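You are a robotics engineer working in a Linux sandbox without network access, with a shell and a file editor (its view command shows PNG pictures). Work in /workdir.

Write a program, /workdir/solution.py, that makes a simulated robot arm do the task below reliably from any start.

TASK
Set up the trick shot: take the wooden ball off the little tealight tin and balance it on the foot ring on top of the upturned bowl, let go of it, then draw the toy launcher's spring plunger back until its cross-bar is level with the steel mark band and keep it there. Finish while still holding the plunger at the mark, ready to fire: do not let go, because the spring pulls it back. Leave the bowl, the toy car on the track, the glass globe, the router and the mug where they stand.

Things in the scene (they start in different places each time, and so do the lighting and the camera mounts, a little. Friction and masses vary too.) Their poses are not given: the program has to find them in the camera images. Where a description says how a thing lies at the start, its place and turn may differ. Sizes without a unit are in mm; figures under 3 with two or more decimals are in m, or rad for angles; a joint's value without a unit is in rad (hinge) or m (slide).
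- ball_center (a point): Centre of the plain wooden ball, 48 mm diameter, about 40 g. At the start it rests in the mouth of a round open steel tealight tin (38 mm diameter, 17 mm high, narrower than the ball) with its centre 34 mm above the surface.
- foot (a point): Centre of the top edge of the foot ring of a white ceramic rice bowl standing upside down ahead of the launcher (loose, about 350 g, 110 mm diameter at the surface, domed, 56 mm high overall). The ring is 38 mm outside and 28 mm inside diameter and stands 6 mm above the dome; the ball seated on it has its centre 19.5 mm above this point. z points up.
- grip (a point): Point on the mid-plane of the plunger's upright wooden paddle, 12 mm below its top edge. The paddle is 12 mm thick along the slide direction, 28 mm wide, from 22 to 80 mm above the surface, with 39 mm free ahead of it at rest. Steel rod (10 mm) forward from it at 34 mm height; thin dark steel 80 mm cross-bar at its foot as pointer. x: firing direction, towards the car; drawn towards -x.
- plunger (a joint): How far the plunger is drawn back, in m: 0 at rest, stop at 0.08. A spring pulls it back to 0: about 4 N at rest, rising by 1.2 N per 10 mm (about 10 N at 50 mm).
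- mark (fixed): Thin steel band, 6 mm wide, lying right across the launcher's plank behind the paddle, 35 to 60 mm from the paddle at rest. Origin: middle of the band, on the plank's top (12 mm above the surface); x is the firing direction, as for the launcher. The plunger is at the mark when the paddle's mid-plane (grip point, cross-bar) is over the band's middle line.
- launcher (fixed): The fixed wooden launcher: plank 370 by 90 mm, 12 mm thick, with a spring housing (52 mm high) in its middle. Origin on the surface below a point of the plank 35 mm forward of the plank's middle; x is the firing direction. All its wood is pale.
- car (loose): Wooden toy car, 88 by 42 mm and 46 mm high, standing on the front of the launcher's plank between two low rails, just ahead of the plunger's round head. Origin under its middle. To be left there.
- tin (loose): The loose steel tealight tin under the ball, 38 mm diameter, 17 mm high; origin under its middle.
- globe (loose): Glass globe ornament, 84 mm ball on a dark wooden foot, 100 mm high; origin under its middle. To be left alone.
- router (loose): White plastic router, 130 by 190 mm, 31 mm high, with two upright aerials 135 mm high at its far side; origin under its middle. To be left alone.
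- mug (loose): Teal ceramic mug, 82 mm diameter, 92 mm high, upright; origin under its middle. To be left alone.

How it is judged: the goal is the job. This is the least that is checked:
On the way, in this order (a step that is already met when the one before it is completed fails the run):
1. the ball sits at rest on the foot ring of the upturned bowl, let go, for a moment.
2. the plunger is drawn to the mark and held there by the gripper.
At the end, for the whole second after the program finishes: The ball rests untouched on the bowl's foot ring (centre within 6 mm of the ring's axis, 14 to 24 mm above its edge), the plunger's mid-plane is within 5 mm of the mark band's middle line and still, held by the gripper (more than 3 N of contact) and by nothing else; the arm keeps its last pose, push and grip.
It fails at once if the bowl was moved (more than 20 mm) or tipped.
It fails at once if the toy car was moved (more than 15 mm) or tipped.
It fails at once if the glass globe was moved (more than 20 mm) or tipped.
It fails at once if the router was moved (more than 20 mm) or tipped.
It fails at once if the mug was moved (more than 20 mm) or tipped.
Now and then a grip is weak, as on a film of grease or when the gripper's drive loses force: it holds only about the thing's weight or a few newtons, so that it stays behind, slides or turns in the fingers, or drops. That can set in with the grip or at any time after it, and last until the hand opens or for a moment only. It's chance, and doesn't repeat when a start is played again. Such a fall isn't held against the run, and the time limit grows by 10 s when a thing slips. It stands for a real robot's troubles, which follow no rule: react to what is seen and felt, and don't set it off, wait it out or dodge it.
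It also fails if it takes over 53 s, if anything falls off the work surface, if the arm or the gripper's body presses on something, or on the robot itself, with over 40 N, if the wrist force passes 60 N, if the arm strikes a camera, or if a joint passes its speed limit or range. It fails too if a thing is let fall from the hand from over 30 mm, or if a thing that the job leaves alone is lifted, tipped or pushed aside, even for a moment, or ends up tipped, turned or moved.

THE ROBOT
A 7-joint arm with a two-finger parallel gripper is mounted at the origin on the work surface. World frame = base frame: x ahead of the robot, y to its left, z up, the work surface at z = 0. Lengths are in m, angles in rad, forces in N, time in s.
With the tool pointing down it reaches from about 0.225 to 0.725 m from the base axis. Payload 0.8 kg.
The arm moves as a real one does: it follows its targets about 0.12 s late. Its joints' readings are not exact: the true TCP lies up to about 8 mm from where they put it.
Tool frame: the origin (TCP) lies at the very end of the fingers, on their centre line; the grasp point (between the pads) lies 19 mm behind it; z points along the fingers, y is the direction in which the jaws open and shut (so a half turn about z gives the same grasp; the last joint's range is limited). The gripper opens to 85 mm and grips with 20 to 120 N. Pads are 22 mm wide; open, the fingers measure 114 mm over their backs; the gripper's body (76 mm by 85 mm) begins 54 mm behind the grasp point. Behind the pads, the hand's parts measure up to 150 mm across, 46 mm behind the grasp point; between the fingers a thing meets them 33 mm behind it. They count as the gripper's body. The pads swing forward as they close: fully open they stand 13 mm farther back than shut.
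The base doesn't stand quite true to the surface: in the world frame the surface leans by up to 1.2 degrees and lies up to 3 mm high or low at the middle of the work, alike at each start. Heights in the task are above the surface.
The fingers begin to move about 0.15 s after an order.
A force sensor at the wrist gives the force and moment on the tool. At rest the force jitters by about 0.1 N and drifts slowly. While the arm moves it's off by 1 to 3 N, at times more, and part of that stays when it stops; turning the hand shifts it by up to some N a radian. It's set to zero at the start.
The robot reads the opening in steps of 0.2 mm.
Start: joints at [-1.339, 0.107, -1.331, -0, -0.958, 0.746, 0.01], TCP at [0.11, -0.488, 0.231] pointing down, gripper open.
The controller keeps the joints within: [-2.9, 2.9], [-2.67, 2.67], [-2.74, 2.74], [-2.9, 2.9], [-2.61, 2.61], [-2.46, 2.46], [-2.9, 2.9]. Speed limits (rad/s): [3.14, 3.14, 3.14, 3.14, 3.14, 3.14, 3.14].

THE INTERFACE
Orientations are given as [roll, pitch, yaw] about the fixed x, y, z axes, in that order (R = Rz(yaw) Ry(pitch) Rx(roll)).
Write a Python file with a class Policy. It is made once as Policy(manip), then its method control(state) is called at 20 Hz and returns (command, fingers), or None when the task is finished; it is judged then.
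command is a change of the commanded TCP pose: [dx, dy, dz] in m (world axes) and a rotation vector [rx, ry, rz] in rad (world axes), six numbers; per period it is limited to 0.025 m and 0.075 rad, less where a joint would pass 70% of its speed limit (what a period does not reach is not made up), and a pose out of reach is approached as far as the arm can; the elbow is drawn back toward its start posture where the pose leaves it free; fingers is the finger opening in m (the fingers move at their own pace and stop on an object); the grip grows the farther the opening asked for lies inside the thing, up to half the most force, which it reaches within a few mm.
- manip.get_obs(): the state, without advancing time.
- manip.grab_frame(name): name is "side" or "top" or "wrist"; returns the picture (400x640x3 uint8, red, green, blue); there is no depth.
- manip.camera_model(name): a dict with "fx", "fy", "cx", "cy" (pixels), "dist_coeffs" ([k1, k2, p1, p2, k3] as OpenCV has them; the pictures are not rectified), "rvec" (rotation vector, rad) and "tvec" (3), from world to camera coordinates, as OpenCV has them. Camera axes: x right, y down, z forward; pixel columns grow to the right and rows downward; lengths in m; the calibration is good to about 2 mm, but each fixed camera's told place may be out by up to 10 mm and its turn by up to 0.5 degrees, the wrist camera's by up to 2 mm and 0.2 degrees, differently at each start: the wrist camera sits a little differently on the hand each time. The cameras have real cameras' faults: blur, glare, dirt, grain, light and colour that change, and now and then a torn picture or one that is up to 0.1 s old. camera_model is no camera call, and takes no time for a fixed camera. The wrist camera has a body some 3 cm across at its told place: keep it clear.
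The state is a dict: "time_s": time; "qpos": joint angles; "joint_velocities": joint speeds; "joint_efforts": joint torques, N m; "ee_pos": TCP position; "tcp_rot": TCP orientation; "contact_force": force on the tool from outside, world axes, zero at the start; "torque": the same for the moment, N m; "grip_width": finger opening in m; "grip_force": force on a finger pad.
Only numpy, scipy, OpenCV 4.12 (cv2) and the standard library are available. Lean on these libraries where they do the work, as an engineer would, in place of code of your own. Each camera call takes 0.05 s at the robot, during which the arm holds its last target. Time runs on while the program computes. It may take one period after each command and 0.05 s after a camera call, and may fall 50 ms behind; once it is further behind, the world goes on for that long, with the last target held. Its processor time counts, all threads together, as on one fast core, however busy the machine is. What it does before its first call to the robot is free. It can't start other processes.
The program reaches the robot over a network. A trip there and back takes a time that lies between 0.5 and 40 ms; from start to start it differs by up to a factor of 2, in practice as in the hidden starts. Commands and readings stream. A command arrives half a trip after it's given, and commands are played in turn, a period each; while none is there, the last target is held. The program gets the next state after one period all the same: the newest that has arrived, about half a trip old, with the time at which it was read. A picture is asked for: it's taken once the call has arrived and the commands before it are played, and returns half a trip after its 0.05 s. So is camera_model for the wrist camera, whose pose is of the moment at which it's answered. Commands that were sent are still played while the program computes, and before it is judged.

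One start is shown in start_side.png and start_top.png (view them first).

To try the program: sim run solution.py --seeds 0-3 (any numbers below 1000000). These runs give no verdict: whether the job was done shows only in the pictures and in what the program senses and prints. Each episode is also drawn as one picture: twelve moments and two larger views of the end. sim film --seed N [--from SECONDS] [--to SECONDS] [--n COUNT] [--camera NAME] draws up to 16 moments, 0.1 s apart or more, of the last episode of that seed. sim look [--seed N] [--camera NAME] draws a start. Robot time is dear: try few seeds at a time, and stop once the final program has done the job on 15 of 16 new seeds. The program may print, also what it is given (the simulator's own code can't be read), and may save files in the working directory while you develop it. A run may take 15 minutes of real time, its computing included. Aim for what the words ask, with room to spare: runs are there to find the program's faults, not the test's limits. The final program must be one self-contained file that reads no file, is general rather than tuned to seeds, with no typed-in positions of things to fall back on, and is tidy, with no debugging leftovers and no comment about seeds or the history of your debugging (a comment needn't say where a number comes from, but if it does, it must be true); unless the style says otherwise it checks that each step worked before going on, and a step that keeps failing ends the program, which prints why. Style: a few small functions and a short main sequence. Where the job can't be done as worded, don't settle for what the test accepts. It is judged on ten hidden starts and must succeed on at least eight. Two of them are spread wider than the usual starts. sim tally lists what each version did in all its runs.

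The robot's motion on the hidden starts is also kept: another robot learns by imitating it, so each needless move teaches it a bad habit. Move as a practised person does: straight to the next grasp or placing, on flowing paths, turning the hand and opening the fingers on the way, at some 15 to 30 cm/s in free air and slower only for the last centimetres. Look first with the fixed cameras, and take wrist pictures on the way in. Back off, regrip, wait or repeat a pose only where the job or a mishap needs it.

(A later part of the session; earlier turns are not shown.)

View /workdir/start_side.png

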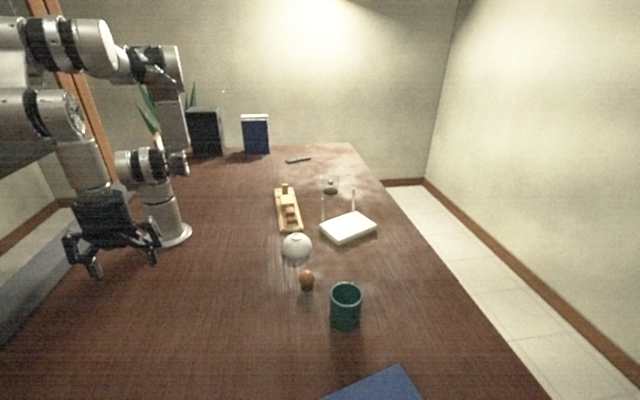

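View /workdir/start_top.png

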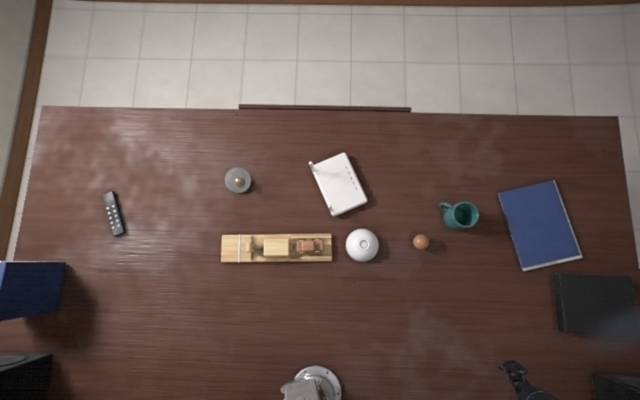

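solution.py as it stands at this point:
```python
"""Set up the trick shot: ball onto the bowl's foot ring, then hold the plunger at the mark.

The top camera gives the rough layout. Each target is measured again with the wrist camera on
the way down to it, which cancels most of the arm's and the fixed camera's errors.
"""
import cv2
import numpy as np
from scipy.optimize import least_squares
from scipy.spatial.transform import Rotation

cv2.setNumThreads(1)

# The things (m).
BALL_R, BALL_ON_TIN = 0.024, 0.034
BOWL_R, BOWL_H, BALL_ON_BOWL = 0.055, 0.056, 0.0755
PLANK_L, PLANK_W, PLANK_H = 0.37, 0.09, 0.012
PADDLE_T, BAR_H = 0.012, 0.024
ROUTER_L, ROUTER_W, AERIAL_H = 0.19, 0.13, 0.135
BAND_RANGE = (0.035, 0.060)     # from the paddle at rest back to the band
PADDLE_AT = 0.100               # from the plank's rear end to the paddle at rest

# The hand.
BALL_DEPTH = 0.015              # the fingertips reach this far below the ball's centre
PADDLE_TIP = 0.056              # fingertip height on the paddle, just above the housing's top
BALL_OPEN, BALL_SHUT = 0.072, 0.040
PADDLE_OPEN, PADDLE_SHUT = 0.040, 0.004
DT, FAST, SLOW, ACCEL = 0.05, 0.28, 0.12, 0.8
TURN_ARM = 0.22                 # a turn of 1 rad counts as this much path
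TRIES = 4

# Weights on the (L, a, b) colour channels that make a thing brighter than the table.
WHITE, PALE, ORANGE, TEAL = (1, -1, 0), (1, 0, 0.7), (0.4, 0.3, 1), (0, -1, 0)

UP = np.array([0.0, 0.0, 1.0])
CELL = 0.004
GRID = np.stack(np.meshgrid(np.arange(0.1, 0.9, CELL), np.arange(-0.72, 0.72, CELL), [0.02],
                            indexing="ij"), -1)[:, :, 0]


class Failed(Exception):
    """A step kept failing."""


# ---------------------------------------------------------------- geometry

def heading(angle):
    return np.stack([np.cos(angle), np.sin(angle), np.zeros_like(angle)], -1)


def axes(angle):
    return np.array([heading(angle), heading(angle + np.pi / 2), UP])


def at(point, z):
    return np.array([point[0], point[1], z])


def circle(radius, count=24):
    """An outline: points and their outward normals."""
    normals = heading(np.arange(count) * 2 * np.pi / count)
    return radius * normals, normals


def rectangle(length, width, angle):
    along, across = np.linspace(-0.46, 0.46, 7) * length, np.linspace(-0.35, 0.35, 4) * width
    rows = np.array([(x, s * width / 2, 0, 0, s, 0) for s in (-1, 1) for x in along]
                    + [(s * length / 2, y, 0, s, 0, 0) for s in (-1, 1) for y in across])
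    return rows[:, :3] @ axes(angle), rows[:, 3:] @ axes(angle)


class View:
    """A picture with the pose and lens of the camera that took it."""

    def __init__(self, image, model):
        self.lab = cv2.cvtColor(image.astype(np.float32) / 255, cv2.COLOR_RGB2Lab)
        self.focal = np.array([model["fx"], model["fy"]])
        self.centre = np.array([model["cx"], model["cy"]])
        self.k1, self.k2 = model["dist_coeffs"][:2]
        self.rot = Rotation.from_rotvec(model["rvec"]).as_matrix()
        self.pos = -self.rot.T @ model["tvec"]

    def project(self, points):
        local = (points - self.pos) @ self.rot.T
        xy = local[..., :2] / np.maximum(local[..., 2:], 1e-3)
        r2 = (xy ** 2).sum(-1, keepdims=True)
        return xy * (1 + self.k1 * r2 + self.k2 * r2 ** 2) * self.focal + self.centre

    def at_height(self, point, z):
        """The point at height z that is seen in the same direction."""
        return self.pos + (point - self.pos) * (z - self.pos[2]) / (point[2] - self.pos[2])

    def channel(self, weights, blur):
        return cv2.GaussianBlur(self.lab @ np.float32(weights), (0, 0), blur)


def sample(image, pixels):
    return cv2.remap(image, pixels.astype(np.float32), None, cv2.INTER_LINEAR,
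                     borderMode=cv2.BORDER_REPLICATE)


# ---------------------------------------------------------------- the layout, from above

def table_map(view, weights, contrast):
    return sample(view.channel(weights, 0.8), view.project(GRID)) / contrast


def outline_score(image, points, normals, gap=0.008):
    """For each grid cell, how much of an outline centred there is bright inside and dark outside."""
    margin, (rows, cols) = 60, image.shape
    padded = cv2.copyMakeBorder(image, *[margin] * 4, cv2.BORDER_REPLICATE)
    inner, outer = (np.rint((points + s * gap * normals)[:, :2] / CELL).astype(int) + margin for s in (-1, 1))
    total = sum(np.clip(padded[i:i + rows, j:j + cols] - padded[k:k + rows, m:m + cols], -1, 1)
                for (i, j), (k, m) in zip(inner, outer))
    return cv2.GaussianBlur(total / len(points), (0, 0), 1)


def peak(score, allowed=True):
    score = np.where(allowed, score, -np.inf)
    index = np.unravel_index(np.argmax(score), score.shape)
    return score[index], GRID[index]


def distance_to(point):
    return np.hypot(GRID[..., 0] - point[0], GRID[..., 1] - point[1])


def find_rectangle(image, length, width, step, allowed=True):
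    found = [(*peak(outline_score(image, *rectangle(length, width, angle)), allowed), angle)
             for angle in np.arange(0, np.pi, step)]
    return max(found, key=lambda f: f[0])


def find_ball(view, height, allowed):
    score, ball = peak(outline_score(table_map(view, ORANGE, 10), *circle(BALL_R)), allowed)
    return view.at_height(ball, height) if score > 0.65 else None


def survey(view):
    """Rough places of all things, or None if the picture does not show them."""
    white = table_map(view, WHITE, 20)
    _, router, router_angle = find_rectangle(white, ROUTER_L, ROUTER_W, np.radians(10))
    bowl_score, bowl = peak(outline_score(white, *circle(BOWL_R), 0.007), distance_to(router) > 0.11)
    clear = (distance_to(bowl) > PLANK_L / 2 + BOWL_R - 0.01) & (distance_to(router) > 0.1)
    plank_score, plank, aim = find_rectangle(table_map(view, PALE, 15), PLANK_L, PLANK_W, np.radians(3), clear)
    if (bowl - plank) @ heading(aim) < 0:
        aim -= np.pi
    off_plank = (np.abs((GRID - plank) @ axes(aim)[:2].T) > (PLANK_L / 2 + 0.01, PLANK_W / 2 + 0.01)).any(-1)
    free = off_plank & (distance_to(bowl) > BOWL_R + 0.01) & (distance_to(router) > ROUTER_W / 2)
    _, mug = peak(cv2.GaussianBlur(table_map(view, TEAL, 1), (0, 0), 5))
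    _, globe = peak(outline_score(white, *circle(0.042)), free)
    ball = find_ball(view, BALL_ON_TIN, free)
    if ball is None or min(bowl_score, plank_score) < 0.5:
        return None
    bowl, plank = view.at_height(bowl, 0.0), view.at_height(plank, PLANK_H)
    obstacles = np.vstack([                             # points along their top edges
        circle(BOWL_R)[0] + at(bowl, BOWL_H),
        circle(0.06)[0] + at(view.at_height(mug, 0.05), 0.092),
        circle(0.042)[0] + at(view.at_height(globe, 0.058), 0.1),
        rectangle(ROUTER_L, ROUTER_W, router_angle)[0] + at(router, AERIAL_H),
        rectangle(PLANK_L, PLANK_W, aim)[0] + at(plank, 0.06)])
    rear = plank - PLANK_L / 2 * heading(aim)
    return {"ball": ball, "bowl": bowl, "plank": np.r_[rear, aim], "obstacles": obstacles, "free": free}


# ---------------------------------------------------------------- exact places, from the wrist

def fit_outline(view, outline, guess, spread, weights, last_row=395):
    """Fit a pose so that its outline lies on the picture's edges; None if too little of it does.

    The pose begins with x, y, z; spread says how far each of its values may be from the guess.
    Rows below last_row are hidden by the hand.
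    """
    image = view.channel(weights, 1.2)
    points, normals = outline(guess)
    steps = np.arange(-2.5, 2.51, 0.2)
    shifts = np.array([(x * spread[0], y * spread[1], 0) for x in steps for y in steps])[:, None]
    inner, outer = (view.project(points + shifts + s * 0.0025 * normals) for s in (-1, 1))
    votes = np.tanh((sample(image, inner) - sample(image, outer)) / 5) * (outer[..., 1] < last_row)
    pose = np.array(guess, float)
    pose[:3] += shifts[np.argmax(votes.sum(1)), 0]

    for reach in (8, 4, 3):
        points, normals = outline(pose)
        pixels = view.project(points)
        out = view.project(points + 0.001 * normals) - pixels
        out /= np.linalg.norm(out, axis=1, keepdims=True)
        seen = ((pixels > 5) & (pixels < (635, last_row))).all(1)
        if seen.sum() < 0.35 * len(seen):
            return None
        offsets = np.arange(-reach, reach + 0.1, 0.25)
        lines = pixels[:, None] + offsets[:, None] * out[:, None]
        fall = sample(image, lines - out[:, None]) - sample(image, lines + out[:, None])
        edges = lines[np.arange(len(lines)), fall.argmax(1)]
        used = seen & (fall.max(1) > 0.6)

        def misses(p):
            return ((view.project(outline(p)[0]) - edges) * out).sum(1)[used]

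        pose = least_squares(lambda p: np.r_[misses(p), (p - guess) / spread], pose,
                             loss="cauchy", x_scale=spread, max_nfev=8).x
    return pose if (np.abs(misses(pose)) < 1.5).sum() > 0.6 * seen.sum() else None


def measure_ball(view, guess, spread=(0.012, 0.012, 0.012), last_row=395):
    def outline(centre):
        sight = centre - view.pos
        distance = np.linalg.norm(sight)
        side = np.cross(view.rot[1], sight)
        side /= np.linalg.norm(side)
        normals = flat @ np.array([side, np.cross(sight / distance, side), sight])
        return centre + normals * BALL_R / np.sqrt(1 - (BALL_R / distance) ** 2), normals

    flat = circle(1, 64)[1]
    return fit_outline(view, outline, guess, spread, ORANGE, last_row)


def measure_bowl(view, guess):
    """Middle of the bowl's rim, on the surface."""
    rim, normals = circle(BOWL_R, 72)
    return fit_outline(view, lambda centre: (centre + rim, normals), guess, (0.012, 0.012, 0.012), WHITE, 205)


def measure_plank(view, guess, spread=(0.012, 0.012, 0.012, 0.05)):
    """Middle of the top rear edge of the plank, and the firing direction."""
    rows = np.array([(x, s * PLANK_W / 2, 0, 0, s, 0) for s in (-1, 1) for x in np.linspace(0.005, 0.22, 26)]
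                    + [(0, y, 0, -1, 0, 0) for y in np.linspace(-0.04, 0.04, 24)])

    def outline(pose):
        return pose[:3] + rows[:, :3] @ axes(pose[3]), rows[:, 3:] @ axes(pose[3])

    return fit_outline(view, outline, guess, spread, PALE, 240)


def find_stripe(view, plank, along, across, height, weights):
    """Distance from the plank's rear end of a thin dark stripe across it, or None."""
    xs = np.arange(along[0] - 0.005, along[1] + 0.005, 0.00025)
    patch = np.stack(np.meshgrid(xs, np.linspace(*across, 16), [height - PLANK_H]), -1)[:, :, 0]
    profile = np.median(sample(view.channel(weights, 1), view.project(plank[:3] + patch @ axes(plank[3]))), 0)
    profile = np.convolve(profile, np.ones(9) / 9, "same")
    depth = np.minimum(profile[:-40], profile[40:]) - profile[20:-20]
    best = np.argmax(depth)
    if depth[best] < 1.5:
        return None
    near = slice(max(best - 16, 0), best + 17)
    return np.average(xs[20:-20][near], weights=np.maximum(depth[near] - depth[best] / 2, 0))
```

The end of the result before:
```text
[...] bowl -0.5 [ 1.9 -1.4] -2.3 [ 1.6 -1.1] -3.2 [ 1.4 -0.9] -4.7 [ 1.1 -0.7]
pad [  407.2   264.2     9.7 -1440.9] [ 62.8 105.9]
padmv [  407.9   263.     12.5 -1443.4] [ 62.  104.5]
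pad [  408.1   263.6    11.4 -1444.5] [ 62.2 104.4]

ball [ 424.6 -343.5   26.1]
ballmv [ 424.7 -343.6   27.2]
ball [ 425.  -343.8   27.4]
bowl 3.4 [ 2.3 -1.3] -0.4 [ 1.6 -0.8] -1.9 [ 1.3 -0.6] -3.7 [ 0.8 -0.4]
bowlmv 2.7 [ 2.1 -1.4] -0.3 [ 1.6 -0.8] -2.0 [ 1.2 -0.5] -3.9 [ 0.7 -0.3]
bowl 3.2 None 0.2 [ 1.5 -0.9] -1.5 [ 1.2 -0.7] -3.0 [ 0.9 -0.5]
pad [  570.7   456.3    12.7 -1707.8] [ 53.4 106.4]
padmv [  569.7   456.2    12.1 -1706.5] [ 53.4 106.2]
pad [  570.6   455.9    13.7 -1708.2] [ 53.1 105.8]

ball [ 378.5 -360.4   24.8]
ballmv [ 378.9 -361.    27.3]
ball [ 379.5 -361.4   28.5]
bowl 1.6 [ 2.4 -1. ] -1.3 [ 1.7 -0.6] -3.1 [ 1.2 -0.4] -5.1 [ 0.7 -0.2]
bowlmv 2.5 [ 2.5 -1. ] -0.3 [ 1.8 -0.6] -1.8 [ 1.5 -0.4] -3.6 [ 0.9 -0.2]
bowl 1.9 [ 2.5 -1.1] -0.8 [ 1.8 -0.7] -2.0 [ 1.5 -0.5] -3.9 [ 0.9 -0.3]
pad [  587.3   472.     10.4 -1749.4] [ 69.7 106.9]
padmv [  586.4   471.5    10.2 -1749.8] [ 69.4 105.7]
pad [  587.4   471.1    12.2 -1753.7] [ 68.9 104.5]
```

```bash
cd /workdir; python - <<'E'
s=open('solution.py').read()
s=s[:s.index('def measure_bowl')]
s=s.replace('''BAND_RANGE = (0.035, 0.060)     # from the paddle at rest back to the band
PADDLE_AT = 0.100               # from the plank's rear end to the paddle at rest
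''','''DOME_H = 0.06                   # height of the ellipsoid that matches the bowl's lower wall
PADDLE_AT = 0.105               # from the plank's rear end to the paddle at rest
''')
s=s.replace('''    rear = plank - PLANK_L / 2 * heading(aim)
    return {"ball": ball, "bowl": bowl, "plank": np.r_[rear, aim], "obstacles": obstacles, "free": free}''','''    paddle = plank + (PADDLE_AT - PLANK_L / 2) * heading(aim)
    return SimpleNamespace(ball=ball, bowl=bowl, launcher=np.r_[paddle, aim], obstacles=obstacles, free=free)''')
s=s.replace('import cv2\n','from types import SimpleNamespace\n\nimport cv2\n',1)
s=s.replace('''class Failed(Exception):
    """A step kept failing."""
''','''class Mishap(Exception):
    """A step went wrong and can be tried again."""


class Failed(Exception):
    """The job cannot go on."""
''')
s+='''def measure_bowl(view, guess):
    """Middle of the bowl's rim, on the surface."""
    def outline(centre):
        sight = centre + wall - view.pos
        outermost = ((sight * normals[:, None]).sum(-1) / -sight[..., 2]).argmax(1)
        return centre + wall[np.arange(len(wall)), outermost], normals

    rim, normals = circle(BOWL_R, 72)
    latitude = np.radians(np.arange(0, 50, 2))[:, None]
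    wall = rim[:, None] * np.cos(latitude) + DOME_H * np.sin(latitude) * UP
    return fit_outline(view, outline, guess, (0.012, 0.012, 0.012), WHITE, last_row=205)


def measure_plank(view, guess, spread=(0.012, 0.012, 0.012, 0.05)):
    """The point of the plank's top below the paddle at rest, and the firing direction."""
    def outline(pose):
        return pose[:3] + rows[:, :3] @ axes(pose[3]), rows[:, 3:] @ axes(pose[3])

    rows = np.array([(x, s * PLANK_W / 2, 0, 0, s, 0) for s in (-1, 1) for x in np.linspace(-0.1, 0.11, 26)]
                    + [(-PADDLE_AT, y, 0, -1, 0, 0) for y in np.linspace(-0.04, 0.04, 24)])
    return fit_outline(view, outline, guess[:4], spread, PALE, last_row=300)


def find_stripe(view, plank, along, across, height, weights):
    """Where along the plank a thin dark stripe crosses it, or None; across is towards the camera."""
    frame = axes(plank[3])
    frame[1] *= np.sign((view.pos - plank[:3]) @ frame[1])
    xs = np.arange(along[0] - 0.006, along[1] + 0.006, 0.00025)
    patch = np.stack(np.meshgrid(xs, np.linspace(*across, 16), [height - PLANK_H]), -1)[:, :, 0]
    profile = np.median(sample(view.channel(weights, 1), view.project(plank[:3] + patch @ frame)), 0)
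    profile = np.convolve(profile, np.ones(9) / 9, "valid")
    depth = np.minimum(profile[:-40], profile[40:]) - profile[20:-20]
    best = np.argmax(depth)
    if depth[best] < 1.5:
        return None
    near = slice(max(best - 16, 0), best + 17)
    return np.average(xs[24:-24][near], weights=np.maximum(depth[near] - depth[best] / 2, 0))


def find_bar(view, plank, expected):
    return find_stripe(view, plank, (expected - 0.01, expected + 0.01), (0.024, 0.037), BAR_H, DARK_STEEL)


def measure_launcher(view, guess):
    """As measure_plank, followed by how far the plunger has to be drawn."""
    plank = measure_plank(view, guess)
    if plank is None:
        return None
    bar = find_bar(view, plank, 0.0)
    band = find_stripe(view, plank, (-0.067, -0.028), (-0.02, 0.04), PLANK_H, STEEL)
    if bar is None or band is None:
        return None
    return np.r_[plank[:3] + bar * heading(plank[3]), plank[3], bar - band]


# ---------------------------------------------------------------- moving

class Arm:
    """Smooth motion with the hand pointing down. The generators yield one command per period."""

    def __init__(self, manip, state):
        self.manip, self.state = manip, state
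        self.pose = np.r_[state["ee_pos"], state["tcp_rot"][2] * TURN_ARM]
        self.velocity = np.zeros(4)
        self.fingers = state["grip_width"]
        self.grip_range = None          # while holding a thing: the openings at which it is still held
        self.lens = manip.camera_model("wrist")
        camera, hand = Rotation.from_rotvec(self.lens["rvec"]), Rotation.from_euler("xyz", state["tcp_rot"])
        self.mount_rot = camera * hand
        self.mount_pos = camera.apply(state["ee_pos"]) + self.lens["tvec"]

    @property
    def tcp(self):
        return self.state["ee_pos"]

    @property
    def yaw(self):
        return self.pose[3] / TURN_ARM

    def step(self, velocity):
        change = velocity - self.velocity
        self.velocity += change * min(1, 1.5 * ACCEL * DT / max(np.linalg.norm(change), 1e-9))
        move = self.velocity * DT
        self.pose += move
        yield np.r_[move[:3], 0, 0, move[3] / TURN_ARM], self.fingers
        if self.grip_range and not self.grip_range[0] < self.state["grip_width"] < self.grip_range[1]:
            self.grip_range = None
            raise Mishap("the grip slipped")

    def go(self, point, yaw=None, speed=FAST, near=0.0002, touch=np.inf):
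        """Head for a pose until near it. Stops and returns True if the upward force grows by touch."""
        goal = np.r_[point, (self.yaw if yaw is None else yaw) * TURN_ARM]
        force = self.state["contact_force"][2]
        while (distance := np.linalg.norm(goal - self.pose)) > near:
            braking = np.sqrt(2 * ACCEL * distance + (ACCEL * DT) ** 2) - ACCEL * DT
            yield from self.step((goal - self.pose) / distance * min(speed, braking))
            if self.state["contact_force"][2] - force > touch:
                self.velocity = np.r_[0, 0, self.tcp[2] - self.pose[2], 0] / DT
                yield from self.step(self.velocity.copy())
                self.velocity[:] = 0
                return True
        return False

    def wait(self, seconds):
        for _ in range(round(seconds / DT)):
            yield from self.step(np.zeros(4))

    def grip(self, opening, size):
        """Close on a thing of that size and check that it is held."""
        self.fingers, widths = opening, []
        while len(widths) < 6 or (abs(widths[-1] - widths[-3]) > 0.0005 and len(widths) < 30):
            yield from self.wait(DT)
            widths.append(self.state["grip_width"])
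        if abs(widths[-1] - size) > 0.004:
            raise Mishap("the fingers closed to %.0f mm" % (1000 * widths[-1]))
        self.grip_range = (size - 0.005, size + 0.005)
        self.pose[:3] = self.tcp

    def release(self, opening):
        self.fingers, self.grip_range = opening, None
        yield from self.wait(0.3)

    def look(self):
        """A wrist picture, with the hand's pose at the moment it was taken."""
        image = self.manip.grab_frame("wrist")
        before, after = self.state, self.manip.get_obs()
        share = np.clip(1 - DT / max(after["time_s"] - before["time_s"], DT), 0, 1)
        tcp = before["ee_pos"] + share * (after["ee_pos"] - before["ee_pos"])
        hand = Rotation.from_euler("xyz", [before["tcp_rot"], after["tcp_rot"]]).mean([1 - share, share])
        camera = self.mount_rot * hand.inv()
        view = View(image, dict(self.lens, rvec=camera.as_rotvec(), tvec=self.mount_pos - camera.apply(tcp)))
        view.tcp = tcp
        return view

    def look_from_top(self):
        return View(self.manip.grab_frame("top"), self.manip.camera_model("top"))


def choose_yaw(obstacles, tip, now, later):
    """The hand's turn at a place that keeps it clear of things, with the least turning."""
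    offsets = obstacles[obstacles[:, 2] > tip[2]] - tip
    half_size = np.c_[np.interp(offsets[:, 2], (0.02, 0.05), (0.015, 0.04)),
                      np.interp(offsets[:, 2], (0.02, 0.05), (0.052, 0.075))]

    def merit(yaw):
        local = offsets @ axes(yaw).T
        to_hand = np.linalg.norm(np.maximum(np.abs(local[:, :2]) - half_size, 0), axis=1)
        to_camera = np.linalg.norm(local - (0.07, -0.016, 0.142), axis=1) - 0.025
        return min(to_hand.min(), to_camera.min(), 0.035) - 0.002 * ((yaw - now) ** 2 + (yaw - later) ** 2)

    return max(np.arange(-2.0, 1.4, 0.05), key=merit)


def close_in(arm, name, guess, measure, yaw, height):
    """Come down over a thing from that height, taking wrist pictures until two of them agree."""
    yield from arm.go(at(guess, height), yaw, near=0.03)
    seen = []
    for k, below in enumerate((0.04, 0.07, 0.075, 0.04, 0.01, 0.06)):
        yield from arm.go(at(guess, height - below), yaw, 0.2 if k == 0 else SLOW, near=0.012 if k < 2 else 0.0002)
        found = measure(arm.look(), guess)
        if found is not None:
            if any((np.abs(found - earlier) < AGREE[:len(found)]).all() for earlier in seen):
                return found
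            seen.append(found)
            guess = found
    raise Mishap("the wrist camera cannot make out the " + name)


# ---------------------------------------------------------------- the job

def pick_ball(arm, scene):
    arm.fingers = BALL_OPEN
    yaw = choose_yaw(scene.obstacles, scene.ball - BALL_DEPTH * UP, arm.yaw, scene.paddle_yaw)
    scene.ball = yield from close_in(arm, "ball", scene.ball, measure_ball, yaw, 0.175)
    if (yield from arm.go(scene.ball - BALL_DEPTH * UP, yaw, SLOW, touch=10)):
        raise Mishap("the hand met something on the way to the ball")
    yield from arm.grip(BALL_SHUT, 2 * BALL_R)


def place_ball(arm, scene):
    def measure(view, guess):
        nonlocal in_hand
        held = measure_ball(view, view.tcp + in_hand, (0.004, 0.004, 0.004))
        if held is not None:
            in_hand = held - view.tcp
        return measure_bowl(view, guess)

    in_hand = BALL_DEPTH * UP
    yaw = choose_yaw(scene.obstacles, scene.bowl + BALL_ON_BOWL * UP - in_hand, arm.yaw, scene.paddle_yaw)
    yield from arm.go(at(arm.pose, 0.16), near=0.06)
    scene.bowl = yield from close_in(arm, "bowl", scene.bowl, measure, yaw, 0.18)
    seat = scene.bowl + BALL_ON_BOWL * UP
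    if not (yield from arm.go(seat - in_hand + 0.003 * UP, yaw, SLOW, near=0.001, touch=6)):
        yield from arm.go(seat - in_hand - 0.006 * UP, yaw, 0.015, touch=2.5)
    scene.ball = seat
    yield from arm.release(BALL_OPEN)
    yield from arm.go(at(arm.pose, 0.16), near=0.05)
    for _ in range(TRIES):
        ball = measure_ball(arm.look(), seat, (0.005, 0.005, 0.005))
        if ball is not None and np.linalg.norm((ball - seat) * (1, 1, 0.4)) < 0.006:
            return
        yield from arm.go(at(arm.pose, 0.16), near=0.01)
    raise Mishap("the ball did not stay on the bowl")


def recover_ball(arm, scene):
    """Find the ball again after a mishap, once it lies still."""
    if arm.grip_range:
        raise Failed("the ball is in the hand, but the bowl cannot be measured")
    arm.fingers = BALL_OPEN
    yield from arm.go(at(arm.pose, 0.175))
    last, misses = None, 0
    while misses < 8 and arm.state["time_s"] < 45:
        ball = find_ball(arm.look(), 0.03, scene.free)
        if ball is None:
            ball = find_ball(arm.look_from_top(), 0.03, scene.free)
        if ball is not None and last is not None and np.linalg.norm(ball - last) < 0.003:
            scene.ball = ball
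            return
        last, misses = ball, misses + (ball is None)
        yield from arm.wait(0.25)
    raise Failed("the ball is lost")


def grip_paddle(arm, scene):
    arm.fingers = PADDLE_OPEN
    scene.launcher = yield from close_in(arm, "launcher", scene.launcher, measure_launcher, scene.paddle_yaw, 0.175)
    tip = scene.launcher[:3] + (PADDLE_TIP - PLANK_H) * UP - 0.001 * heading(scene.launcher[3])
    if (yield from arm.go(tip, scene.paddle_yaw, SLOW, touch=10)):
        raise Mishap("the hand met something on the way to the paddle")
    yield from arm.grip(PADDLE_SHUT, PADDLE_T)


def draw_plunger(arm, scene):
    launcher, expected = scene.launcher, 0.0
    for _ in range(2 * TRIES):
        bar = find_bar(arm.look(), launcher, expected)
        if bar is None:
            yield from arm.wait(DT)
            continue
        left = bar + launcher[4]
        if abs(left) < 0.002:
            return
        yield from arm.go(arm.pose[:3] - left * heading(launcher[3]), speed=0.08)
        yield from arm.wait(0.3)
        expected = -launcher[4]
    raise Mishap("the cross-bar is not at the mark")


def run(arm):
    for _ in range(TRIES):
        if scene := survey(arm.look_from_top()):
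            break
    else:
        raise Failed("the top camera does not show the ball, the bowl and the launcher")
    scene.paddle_yaw = (scene.launcher[3] + np.pi) % np.pi - np.pi / 2
    yield from pick_ball(arm, scene)
    yield from place_ball(arm, scene)
    yield from grip_paddle(arm, scene)
    yield from draw_plunger(arm, scene)


class Policy:
    def __init__(self, manip):
        self.manip, self.arm, self.steps = manip, None, None

    def control(self, state):
        if self.arm is None:
            self.arm = Arm(self.manip, state)
            self.steps = run(self.arm)
        self.arm.state = state
        try:
            return next(self.steps, None)
        except (Failed, Mishap) as why:
            print("Stopped:", why)
            return None
'''
s=s.replace('''
UP = np''','''STEEL, DARK_STEEL = (0, 0.3, 1), (1, 0, 1)      # ... and these darker than the plank

UP = np''',1)
s=s.replace("TRIES = 4\n","TRIES = 4\nAGREE = np.array([0.003, 0.003, 0.006, 0.03, 0.002])    # x, y, z, angle, stroke\n")
open('solution.py','w').write(s)
E
cat > dev/wrap.py <<'E'


import pickle as _pk, time as _t
_REC={'log':[],'pics':[],'calls':[]}
_A=[None]
def _spy(name):
    f=globals()[name]
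    def g(*a,**k):
        r=f(*a,**k)
        _REC['calls'].append((name,_A[0].state['time_s'] if _A[0] else 0,len(_REC['pics'])-1,r if name!='survey' or r is None else dict(ball=r.ball.copy(),bowl=r.bowl.copy(),launcher=r.launcher.copy(),obstacles=r.obstacles.copy()),[np.array(x) for x in a[1:] if np.size(x)<10]))
        return r
    globals()[name]=g
for _n in ['survey','measure_ball','measure_bowl','measure_launcher','find_bar','find_ball','choose_yaw']: _spy(_n)
_vi=View.__init__
def _vi2(s,im,m): _vi(s,im,m); _REC['pics'].append((im,m,_A[0].state if _A[0] else None))
View.__init__=_vi2
_P=Policy
class Policy(_P):
    def control(s,st):
        r=_P.control(s,st);_A[0]=s.arm
        r=_inject(s,st,r)
        _REC['log'].append((st,s.arm.pose.copy(),s.arm.fingers))
        if r is None or st['time_s']>52 or (len(_REC['log'])%100==0 and st['time_s']>20):
            if not hasattr(s,'fn'): s.fn='runs/r_%d.pkl'%(_t.time()*1000); print(s.fn)
            _pk.dump(_REC,open(s.fn,'wb'))
        return r
def _inject(s,st,r): return r
E
cat > dev/go.sh <<'E'
cd /workdir; mkdir -p runs; cat solution.py dev/wrap.py $2 > dev/_t.py; sim run dev/_t.py --seeds $1
E
cat > dev/show.py <<'E'
import pickle,sys,numpy as np,cv2
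np.set_printoptions(precision=1,suppress=True,linewidth=200)
R=pickle.load(open(sys.argv[1],'rb'))
for n,t,i,r,a in R['calls']:
    if n=='survey': r={k:v*1e3 for k,v in r.items() if k!='obstacles'} if r else r
    elif r is not None: r=np.array(r)*1e3
    st=R['pics'][i][2]
    print(n,round(t,2),i,r,'tcp',None if st is None else st['ee_pos']*1e3)
if len(sys.argv)>2:
  a,b=map(float,sys.argv[2].split('-'))
  for st,p,f in R['log']:
    if a<=st['time_s']<=b: print('%.2f'%st['time_s'],p*1e3,st['ee_pos']*1e3,st['contact_force'],'%.1f %.1f %.0f'%(f*1e3,st['grip_width']*1e3,st['grip_force']))
ims=[p[0][...,::-1] for p in R['pics']][:18]
while len(ims)%3: ims.append(ims[0]*0)
cv2.imwrite('m0.png',cv2.resize(np.vstack([np.hstack(ims[i:i+3]) for i in range(0,len(ims),3)]),None,fx=.8,fy=.8,interpolation=cv2.INTER_AREA))
E
sh dev/go.sh 0; python dev/show.py $(ls runs/* | tail -1) 0-60
```

View /workdir/m0.png

```text
seed 0: ran (9.13 s, 0.25 s of it while the program computed)
  peaks (forces smoothed over 0.04 s; joint_speed as a share of its limit): {'wrist_N': 9.82, 'joint_speed': 0.26}
  printed:
    Stopped: the ball did not stay on the bowl
    runs/r_1799213904644.pkl
seed 0 drawn, picture: /workdir/pics/film_31_0.png
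1 run
find_ball 0 0 [ 537.9 -340.1   34. ] tcp None
survey 0 0 {'ball': array([ 537.9, -340.1,   34. ]), 'bowl': array([ 396.5, -199. ,    0. ]), 'launcher': array([  489.3,   175. ,    12. , -1780.2])} tcp None
choose_yaw 0 0 -149.99999999999835 tcp None
measure_ball 2.47 1 [ 527.7 -342.5   35.3] tcp [ 531.  -342.1  161.6]
measure_ball 2.78 2 [ 525.9 -342.5   31.4] tcp [ 533.8 -343.3  131.1]
choose_yaw 4.25 2 -199.9999999999984 tcp [ 533.8 -343.3  131.1]
measure_ball 5.65 3 [ 395.7 -203.3  187. ] tcp [ 404.3 -206.5  173.7]
measure_bowl 5.65 3 [ 385.  -200.1   -3. ] tcp [ 404.3 -206.5  173.7]
measure_ball 6.02 4 None tcp [ 390.5 -199.4  131.2]
measure_bowl 6.02 4 [ 385.1 -200.6   -4.3] tcp [ 390.5 -199.4  131.2]
measure_ball 7.38 5 [ 378.3 -197.1   58.1] tcp [ 390.5 -201.6   85.9]
measure_ball 7.65 6 None tcp [ 389.5 -201.1  132.7]
measure_ball 7.65 7 None tcp [ 389.5 -201.1  132.7]
measure_ball 7.65 8 None tcp [ 389.5 -201.1  132.7]
0.00 [ 112.6 -485.4  230.6 -295.2] [ 110.2 -486.2  231. ] [0. 0. 0.] 72.0 85.4 0
0.37 [ 117.5 -483.7  230.  -292.2] [ 110.2 -486.2  231. ] [0.  0.  0.1] 72.0 85.4 0
0.42 [ 124.8 -481.2  229.  -287.7] [ 110.4 -486.2  231. ] [-0.9 -0.3 -0. ] 72.0 85.4 0
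0.47 [ 134.5 -477.9  227.8 -281.7] [ 111.9 -485.8  231.2] [-1.3 -0.2 -0.1] 72.0 85.4 0
0.52 [ 145.9 -474.   226.3 -274.7] [ 116.5 -485.2  231.5] [-1.2 -0.1 -0.4] 72.0 81.0 0
0.57 [ 157.3 -470.1  224.8 -267.7] [ 123.6 -483.6  231.2] [-1.1  0.9 -1.4] 72.0 74.4 0
0.62 [ 168.7 -466.2  223.3 -260.7] [ 132.6 -480.5  229.9] [-2.4  0.5 -0.6] 72.0 72.2 0
0.67 [ 180.1 -462.3  221.8 -253.7] [ 143.2 -476.6  228.2] [-1.1  0.8  0.7] 72.0 72.0 0
0.72 [ 191.4 -458.5  220.3 -246.6] [ 154.3 -472.6  226.6] [-2.4 -0.9 -0.1] 72.0 72.0 0
0.77 [ 202.8 -454.6  218.8 -239.6] [ 165.6 -468.8  225.3] [-3.7 -0.5  1.9] 72.0 72.0 0
0.82 [ 214.2 -450.7  217.4 -232.6] [ 177.  -465.   224.1] [-3.7 -0.1  0.6] 72.0 72.0 0
0.87 [ 225.6 -446.8  215.9 -225.6] [ 188.5 -461.   223.3] [-2.3 -0.5 -0.8] 72.0 72.0 0
0.92 [ 237.  -442.9  214.4 -218.6] [ 200.  -457.4  222.3] [-2.6 -0.7 -1.7] 72.0 72.0 0
0.97 [ 248.3 -439.   212.9 -211.6] [ 211.4 -453.5  220.8] [-3.9 -1.1 -1. ] 72.0 72.0 0
1.02 [ 259.7 -435.1  211.4 -204.5] [ 222.5 -449.1  218.8] [-1.   0.5 -0.1] 72.0 72.0 0
1.07 [ 271.1 -431.3  209.9 -197.5] [ 233.6 -444.5  216.3] [-3.3  2.2 -0.2] 72.0 72.0 0
1.12 [ 282.5 -427.4  208.4 -190.5] [ 244.7 -440.2  214.2] [-4.1  0.9 -0.2] 72.0 72.0 0
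1.17 [ 293.8 -423.5  206.9 -183.5] [ 256.1 -436.4  212.6] [-2.7 -0.3 -1. ] 72.0 72.0 0
1.22 [ 305.2 -419.6  205.4 -176.5] [ 267.6 -432.8  211.3] [-2.3  0.5 -1.2] 72.0 72.0 0
1.27 [ 316.6 -415.7  204.  -169.5] [ 279.1 -429.2  209.9] [-4.6  0.1 -0.1] 72.0 72.0 0
1.32 [ 328.  -411.8  202.5 -162.5] [ 290.5 -425.4  208.3] [-5.9 -0.4 -0.7] 72.0 72.0 0
1.37 [ 339.4 -407.9  201.  -155.4] [ 301.7 -421.4  206.7] [-4.5  2.  -1.1] 72.0 72.0 0
1.42 [ 350.7 -404.1  199.5 -148.4] [ 313.1 -417.4  205.1] [-5.3 -0.5 -1.5] 72.0 72.0 0
1.47 [ 362.1 -400.2  198.  -141.4] [ 324.5 -413.5  203.6] [-4.6 -0.7 -0.6] 72.0 72.0 0
1.52 [ 373.5 -396.3  196.5 -134.4] [ 335.8 -409.6  202. ] [-4.3  0.8 -0.5] 72.0 72.0 0
1.57 [ 384.9 -392.4  195.  -127.4] [ 347.1 -405.7  200.5] [-6.2 -0.6  0.1] 72.0 72.0 0
1.62 [ 396.2 -388.5  193.5 -120.4] [ 358.5 -401.8  198.9] [-6.1  0.5  0.9] 72.0 72.0 0
1.67 [ 407.6 -384.6  192.  -113.3] [ 369.8 -397.9  197.3] [-4.9 -2.1  0.3] 72.0 72.0 0
1.72 [ 419.  -380.7  190.6 -106.3] [ 381.1 -394.   195.7] [-5.5  0.6 -0.2] 72.0 72.0 0
1.77 [ 430.4 -376.8  189.1  -99.3] [ 392.4 -390.   194.1] [-6.8  1.  -1. ] 72.0 72.0 0
1.82 [ 441.8 -373.   187.6  -92.3] [ 403.8 -386.2  192.6] [-7.  -0.9 -1.1] 72.0 72.0 0
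1.87 [ 453.1 -369.1  186.1  -85.3] [ 415.1 -382.2  190.9] [-5.8 -2.1  0.2] 72.0 72.0 0
1.92 [ 464.5 -365.2  184.6  -78.3] [ 426.5 -378.3  189.3] [-5.6 -1.9  0.6] 72.0 72.0 0
1.97 [ 475.9 -361.3  183.1  -71.3] [ 437.8 -374.4  187.7] [-5.8 -3.2 -0.4] 72.0 72.0 0
2.02 [ 487.3 -357.4  181.6  -64.2] [ 449.1 -370.5  186.1] [-7.  -2.5  0.1] 72.0 72.0 0
2.07 [ 498.6 -353.6  180.1  -57.3] [ 460.4 -366.6  184.5] [-7.1 -3.1 -0.4] 72.0 72.0 0
2.12 [ 508.4 -350.2  178.9  -51.2] [ 471.8 -362.7  182.8] [-8.5 -2.9  1.3] 72.0 72.0 0
2.17 [ 516.7 -347.4  177.8  -46.1] [ 483.1 -358.8  181.2] [-8.6 -2.7 -0.7] 72.0 72.0 0
2.22 [ 523.6 -345.   174.2  -41.8] [ 494.2 -354.9  179.4] [-9.  -3.9  0.6] 72.0 72.0 0
2.27 [ 529.1 -343.1  168.3  -38.5] [ 504.3 -351.1  177.7] [-7.7 -1.9  0.9] 72.0 72.0 0
2.32 [ 532.8 -341.9  160.2  -36.2] [ 513.2 -348.   175.9] [-8.4 -1.3  2.3] 72.0 72.0 0
2.37 [ 534.4 -341.3  152.1  -35.2] [ 521.1 -345.8  173.2] [-8.4 -3.   0.4] 72.0 72.0 0
2.42 [ 535.8 -340.9  145.6  -34.3] [ 527.4 -344.   168.6] [-7.1 -3.1  1.2] 72.0 72.0 0
2.47 [ 534.6 -341.1  139.8  -34.2] [ 531.  -342.1  161.6] [-8.  -2.7  0.3] 72.0 72.0 0
2.58 [ 533.4 -341.3  133.9  -34. ] [ 533.6 -340.7  145.9] [-8.7 -3.5 -1. ] 72.0 72.0 0
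2.63 [ 532.2 -341.6  128.   -33.8] [ 533.8 -341.1  143.2] [-8.7 -3.4 -0.5] 72.0 72.0 0
2.68 [ 531.1 -341.8  122.1  -33.6] [ 535.  -342.6  141.5] [-8.4 -3.6  0.3] 72.0 72.0 0
2.73 [ 529.9 -342.1  116.3  -33.4] [ 535.4 -343.5  137.8] [-7.2 -3.2  0.1] 72.0 72.0 0
2.78 [ 529.7 -342.1  110.3  -33.4] [ 533.8 -343.3  131.1] [-6.7 -3.6 -1.1] 72.0 72.0 0
2.90 [ 529.4 -342.1  104.3  -33.3] [ 528.2 -342.4  117.1] [-8.7 -4.  -0.9] 72.0 72.0 0
2.95 [ 529.2 -342.2   98.3  -33.3] [ 528.7 -343.1  115.2] [-8.5 -3.4  0.3] 72.0 72.0 0
3.00 [ 528.9 -342.2   92.3  -33.3] [ 530.7 -344.4  113.4] [-8.8 -5.   1.4] 72.0 72.0 0
3.05 [ 528.7 -342.2   86.3  -33.3] [ 531.6 -344.9  109.3] [-8.2 -4.7  2.1] 72.0 72.0 0
3.10 [ 528.5 -342.2   80.3  -33.2] [ 530.6 -344.4  102.6] [-7.5 -2.6  1. ] 72.0 72.0 0
3.15 [ 528.2 -342.3   74.3  -33.2] [ 529.  -343.6   94.8] [-8.3 -3.4 -0.5] 72.0 72.0 0
3.20 [ 528.  -342.3   68.3  -33.2] [ 528.  -343.2   87.6] [-9.1 -4.2 -0.6] 72.0 72.0 0
3.25 [ 527.8 -342.3   62.3  -33.2] [ 527.8 -343.3   81.4] [-8.5 -3.9  0.1] 72.0 72.0 0
3.30 [ 527.5 -342.3   56.3  -33.1] [ 528.  -343.6   75.9] [-8.3 -4.2 -0.3] 72.0 72.0 0
3.35 [ 527.3 -342.4   50.3  -33.1] [ 528.1 -343.9   70.3] [-8.8 -4.9  0.3] 72.0 72.0 0
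3.40 [ 527.  -342.4   44.3  -33.1] [ 528.  -343.9   64.4] [-9.  -4.3  0.7] 72.0 72.0 0
3.45 [ 526.8 -342.4   38.3  -33.1] [ 527.5 -344.    58.4] [-8.9 -3.7  0.9] 72.0 72.0 0
3.50 [ 526.6 -342.4   32.3  -33.1] [ 527.1 -344.    52.2] [-7.9 -3.3 -0.8] 72.0 72.0 0
3.55 [ 526.3 -342.5   26.3  -33. ] [ 526.9 -344.    46.1] [-8.1 -4.5 -1. ] 72.0 72.0 0
3.60 [ 526.1 -342.5   21.7  -33. ] [ 526.7 -344.    40.2] [-9.1 -3.5 -1.1] 72.0 72.0 0
3.65 [ 526.  -342.5   18.7  -33. ] [ 526.5 -344.    34.3] [-9.1 -3.9 -0.7] 72.0 72.0 0
3.70 [ 526.  -342.5   17.   -33. ] [ 526.1 -344.    28.4] [-8.4 -4.3  0.2] 72.0 72.0 0
3.75 [ 525.9 -342.5   16.5  -33. ] [ 525.4 -343.7   23.2] [-8.6 -3.7 -0.7] 72.0 72.0 0
3.80 [ 525.9 -342.5   16.5  -33. ] [ 524.8 -343.4   19.3] [-8.3 -4.  -0.3] 40.0 72.0 0
3.85 [ 525.9 -342.5   16.5  -33. ] [ 524.6 -343.4   17.2] [-8.3 -3.7 -0.6] 40.0 72.0 0
3.90 [ 525.9 -342.5   16.5  -33. ] [ 525.1 -343.7   16.6] [-8.5 -3.9 -0.8] 40.0 72.0 0
3.95 [ 525.9 -342.5   16.5  -33. ] [ 525.8 -344.2   17.1] [-8.5 -3.4 -0.3] 40.0 72.0 0
4.00 [ 525.9 -342.5   16.5  -33. ] [ 526.3 -344.5   17.5] [-8.8 -3.5  0.1] 40.0 67.3 0
4.05 [ 525.9 -342.5   16.5  -33. ] [ 526.3 -344.4   17.3] [-8.4 -3.7  0.2] 40.0 60.3 0
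4.10 [ 525.9 -342.5   16.5  -33. ] [ 525.8 -344.2   16.8] [-8.6 -3.7 -0.3] 40.0 52.9 0
4.15 [ 525.9 -342.5   16.5  -33. ] [ 525.8 -344.    16.9] [-9.  -3.5  3. ] 40.0 45.6 55
4.20 [ 525.9 -342.5   16.5  -33. ] [ 526.5 -344.5   17.6] [-8.1 -3.9  0.4] 40.0 45.2 61
4.25 [ 526.6 -344.6   20.4  -33. ] [ 526.6 -344.6   17.4] [-8.1 -4.2  0.5] 40.0 45.2 61
4.30 [ 526.6 -344.6   26.4  -33. ] [ 526.3 -344.5   17.1] [-8.4 -3.5  0.8] 40.0 45.2 61
4.35 [ 526.6 -344.6   35.4  -33. ] [ 526.3 -344.5   17.3] [-8.2 -4.  -0.3] 40.0 45.2 61
4.40 [ 526.6 -344.6   47.4  -33. ] [ 525.2 -343.7   17.7] [-8.3 -3.8 -1.2] 40.0 45.2 61
4.45 [ 526.6 -344.6   61.4  -33. ] [ 522.2 -341.8   20.4] [-8.5 -2.7 -3.1] 40.0 45.2 61
4.50 [ 526.6 -344.6   75.4  -33. ] [ 521.  -341.1   27.5] [-9.2 -3.1 -3.4] 40.0 45.2 61
4.55 [ 526.6 -344.6   89.4  -33. ] [ 522.4 -341.9   39.6] [-7.4 -2.  -3.3] 40.0 45.2 61
4.60 [ 526.6 -344.6  103.4  -33. ] [ 524.8 -343.4   55.3] [-7.4 -3.  -0.9] 40.0 45.2 61
4.65 [ 524.9 -342.8  115.7  -33.1] [ 526.9 -344.9   71.8] [-7.1 -4.2 -0.5] 40.0 45.2 61
4.70 [ 521.7 -339.2  126.2  -33.4] [ 527.8 -345.5   87. ] [-8.6 -5.8  0.6] 40.0 45.2 61
4.75 [ 516.8 -333.7  134.9  -33.8] [ 527.4 -345.2  100.6] [-8.7 -5.4  1.1] 40.0 45.2 61
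4.80 [ 510.5 -326.6  141.7  -34.4] [ 525.5 -344.   112.8] [-8.5 -5.1 -0.8] 40.0 45.2 61
4.85 [ 502.6 -317.8  146.4  -35. ] [ 522.2 -341.3  123.8] [-8.2 -5.3 -0.9] 40.0 45.2 61
4.90 [ 493.5 -307.6  149.3  -35.8] [ 518.8 -337.3  134.1] [-6.7 -5.9  0.7] 40.0 45.2 61
4.95 [ 484.4 -297.4  152.2  -36.6] [ 513.4 -330.8  142.9] [-7.2 -4.3  0.7] 40.0 45.2 61
5.00 [ 475.3 -287.2  155.1  -37.3] [ 506.4 -322.7  149.1] [-6.5 -5.4  0.6] 40.0 45.2 61
5.05 [ 466.2 -277.   158.   -38.1] [ 497.8 -313.   153.1] [-8.1 -4.6 -0.7] 40.0 45.2 61
5.10 [ 457.1 -266.8  160.8  -38.9] [ 488.4 -302.5  156.1] [-10.1  -3.3  -2.2] 40.0 45.2 61
5.15 [ 448.  -256.6  163.7  -39.6] [ 479.2 -292.1  159.1] [-11.   -4.5  -2.6] 40.0 45.2 61
5.20 [ 438.8 -246.4  166.6  -40.4] [ 470.2 -281.9  162.3] [-8.  -5.5 -1.7] 40.0 45.2 61
5.25 [ 429.7 -236.2  169.5  -41.2] [ 461.3 -271.8  165.6] [-8.1 -6.   0.5] 40.0 45.2 61
5.30 [ 421.6 -227.2  172.   -41.9] [ 452.3 -261.5  168.8] [-7.4 -4.7 -1. ] 40.0 45.2 61
5.35 [ 414.7 -219.5  174.2  -42.5] [ 443.2 -251.3  171.8] [-8.  -3.6  0.4] 40.0 45.2 61
5.40 [ 408.6 -212.6  173.6  -43. ] [ 434.2 -241.1  174.8] [-9.8 -2.  -2.2] 40.0 45.2 61
5.45 [ 403.4 -206.8  170.4  -43.4] [ 426.1 -231.9  177.7] [-9.4 -3.1  0.2] 40.0 45.2 61
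5.50 [ 399.5 -202.4  164.8  -43.7] [ 419.4 -224.   179.9] [-9.8 -4.   0.6] 40.0 45.2 61
5.55 [ 397.3 -200.   157.8  -43.9] [ 413.6 -217.2  180.4] [-8.7 -2.6  2. ] 40.0 45.2 61
5.60 [ 397.  -199.6  151.1  -44. ] [ 408.6 -211.3  178.4] [-8.8 -2.6  1.3] 40.0 45.2 61
5.65 [ 395.3 -199.7  145.4  -44. ] [ 404.3 -206.5  173.7] [-9.5 -2.7  1. ] 40.0 45.2 61
5.77 [ 393.6 -199.7  139.6  -44. ] [ 397.6 -200.7  159.3] [-8.1 -3.6 -1.1] 40.0 45.2 61
5.82 [ 392.  -199.8  133.8  -44. ] [ 396.9 -200.4  155.4] [-8.5 -3.6 -0.3] 40.0 45.2 61
5.87 [ 390.3 -199.9  128.1  -44. ] [ 397.4 -200.9  151.8] [-7.6 -4.5  0.7] 40.0 45.2 61
5.92 [ 388.6 -199.9  122.3  -44. ] [ 396.6 -200.7  146.1] [-6.9 -3.9  1.3] 40.0 45.2 61
5.97 [ 387.1 -200.   117.1  -44. ] [ 393.6 -200.1  138.7] [-6.6 -3.4  1.2] 40.0 45.2 61
6.02 [ 387.6 -200.3  111.1  -44. ] [ 390.5 -199.4  131.2] [-8.6 -3.  -0.2] 40.0 45.2 61
6.13 [ 388.2 -200.6  105.2  -44. ] [ 385.9 -198.9  118.5] [-9.5 -3.4 -1.2] 40.0 45.2 61
6.18 [ 388.8 -200.9   99.2  -44. ] [ 386.1 -199.2  116.1] [-9.5 -3.   0.8] 40.0 45.2 61
6.23 [ 389.4 -201.2   93.3  -44. ] [ 388.6 -200.5  113. ] [-8.7 -4.1  0.9] 40.0 45.2 61
6.28 [ 390.  -201.5   87.3  -44. ] [ 389.6 -201.1  107.7] [-8.9 -3.9  0.6] 40.0 45.2 61
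6.33 [ 390.6 -201.7   81.3  -44. ] [ 388.7 -200.6  100.9] [-9.6 -4.1  0.8] 40.0 45.2 61
6.38 [ 391.2 -202.    75.4  -44. ] [ 388.2 -200.3   94.1] [-8.7 -3.6 -0.6] 40.0 45.2 61
6.43 [ 391.7 -202.3   69.4  -44. ] [ 388.7 -200.7   87.9] [-9.2 -3.4 -1. ] 40.0 45.2 61
6.48 [ 392.2 -202.6   64.6  -44. ] [ 389.7 -201.1   82.1] [-9.2 -3.9 -0.4] 40.0 45.2 61
6.53 [ 392.5 -202.7   61.3  -44. ] [ 390.4 -201.5   76.3] [-9.4 -4.3 -0.1] 40.0 45.2 61
6.58 [ 392.7 -202.8   59.5  -44. ] [ 390.7 -201.7   70.4] [-9.  -4.2 -0.9] 40.0 45.2 61
6.63 [ 392.7 -202.8   58.8  -44. ] [ 390.6 -201.6   65.2] [-8.4 -3.5 -1. ] 40.0 45.2 61
6.68 [ 392.7 -202.8   58.   -44. ] [ 390.5 -201.6   61.4] [-7.3 -3.4 -0.5] 40.0 45.2 61
6.73 [ 392.7 -202.8   60.5  -44. ] [ 390.2 -201.7   60.5] [-10.6  -2.3   5.4] 40.0 45.2 62
6.78 [ 392.7 -202.8   60.5  -44. ] [ 390.1 -201.7   60.3] [-12.3  -2.1   9.5] 72.0 45.2 62
6.83 [ 392.7 -202.8   60.5  -44. ] [ 390.1 -201.7   60.3] [-12.   -1.8   8.9] 72.0 45.2 62
6.88 [ 392.7 -202.8   60.5  -44. ] [ 390.1 -201.7   60.3] [-12.2  -2.    9.1] 72.0 45.2 62
6.93 [ 392.7 -202.8   60.5  -44. ] [ 390.1 -201.7   60.3] [-12.1  -1.8   9. ] 72.0 45.2 62
6.98 [ 392.7 -202.8   60.5  -44. ] [ 391.8 -202.3   59.6] [-7.5 -3.5  0.5] 72.0 50.0 0
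7.03 [ 392.7 -202.8   60.5  -44. ] [ 392.4 -202.4   58.9] [-7.4 -3.8 -0.7] 72.0 57.1 0
7.08 [ 392.7 -202.8   63.5  -44. ] [ 391.9 -202.5   59.5] [-9.6 -2.9  0.5] 72.0 64.5 0
7.13 [ 392.7 -202.8   69.5  -44. ] [ 393.5 -203.1   59.8] [-7.2 -3.6  0.7] 72.0 71.0 0
7.18 [ 392.7 -202.8   78.5  -44. ] [ 392.  -202.3   59.5] [-8.5 -2.9  0.1] 72.0 72.0 0
7.23 [ 392.7 -202.8   90.5  -44. ] [ 389.9 -201.3   60.5] [-8.5 -2.4 -1.8] 72.0 72.0 0
7.28 [ 392.7 -202.8  104.5  -44. ] [ 388.6 -200.5   65. ] [-8.7 -3.2 -2.3] 72.0 72.0 0
7.33 [ 392.7 -202.8  117.5  -44. ] [ 389.1 -200.8   73.7] [-7.8 -3.8 -1.6] 72.0 72.0 0
7.38 [ 392.7 -202.8  128.7  -44. ] [ 390.5 -201.6   85.9] [-8.7 -2.8 -0.3] 72.0 72.0 0
7.50 [ 392.7 -202.8  138.1  -44. ] [ 395.7 -204.4  114.9] [-7.9 -3.5  2.7] 72.0 72.0 0
7.55 [ 392.7 -202.8  145.6  -44. ] [ 395.  -203.9  120.1] [-5.9 -3.7 -0.2] 72.0 72.0 0
7.60 [ 392.7 -202.8  151.5  -44. ] [ 390.4 -201.5  124.9] [-9.5 -2.3 -2.3] 72.0 72.0 0
7.65 [ 392.7 -202.8  151.5  -44. ] [ 389.5 -201.1  132.7] [-10.5  -3.3  -1.2] 72.0 72.0 0
```

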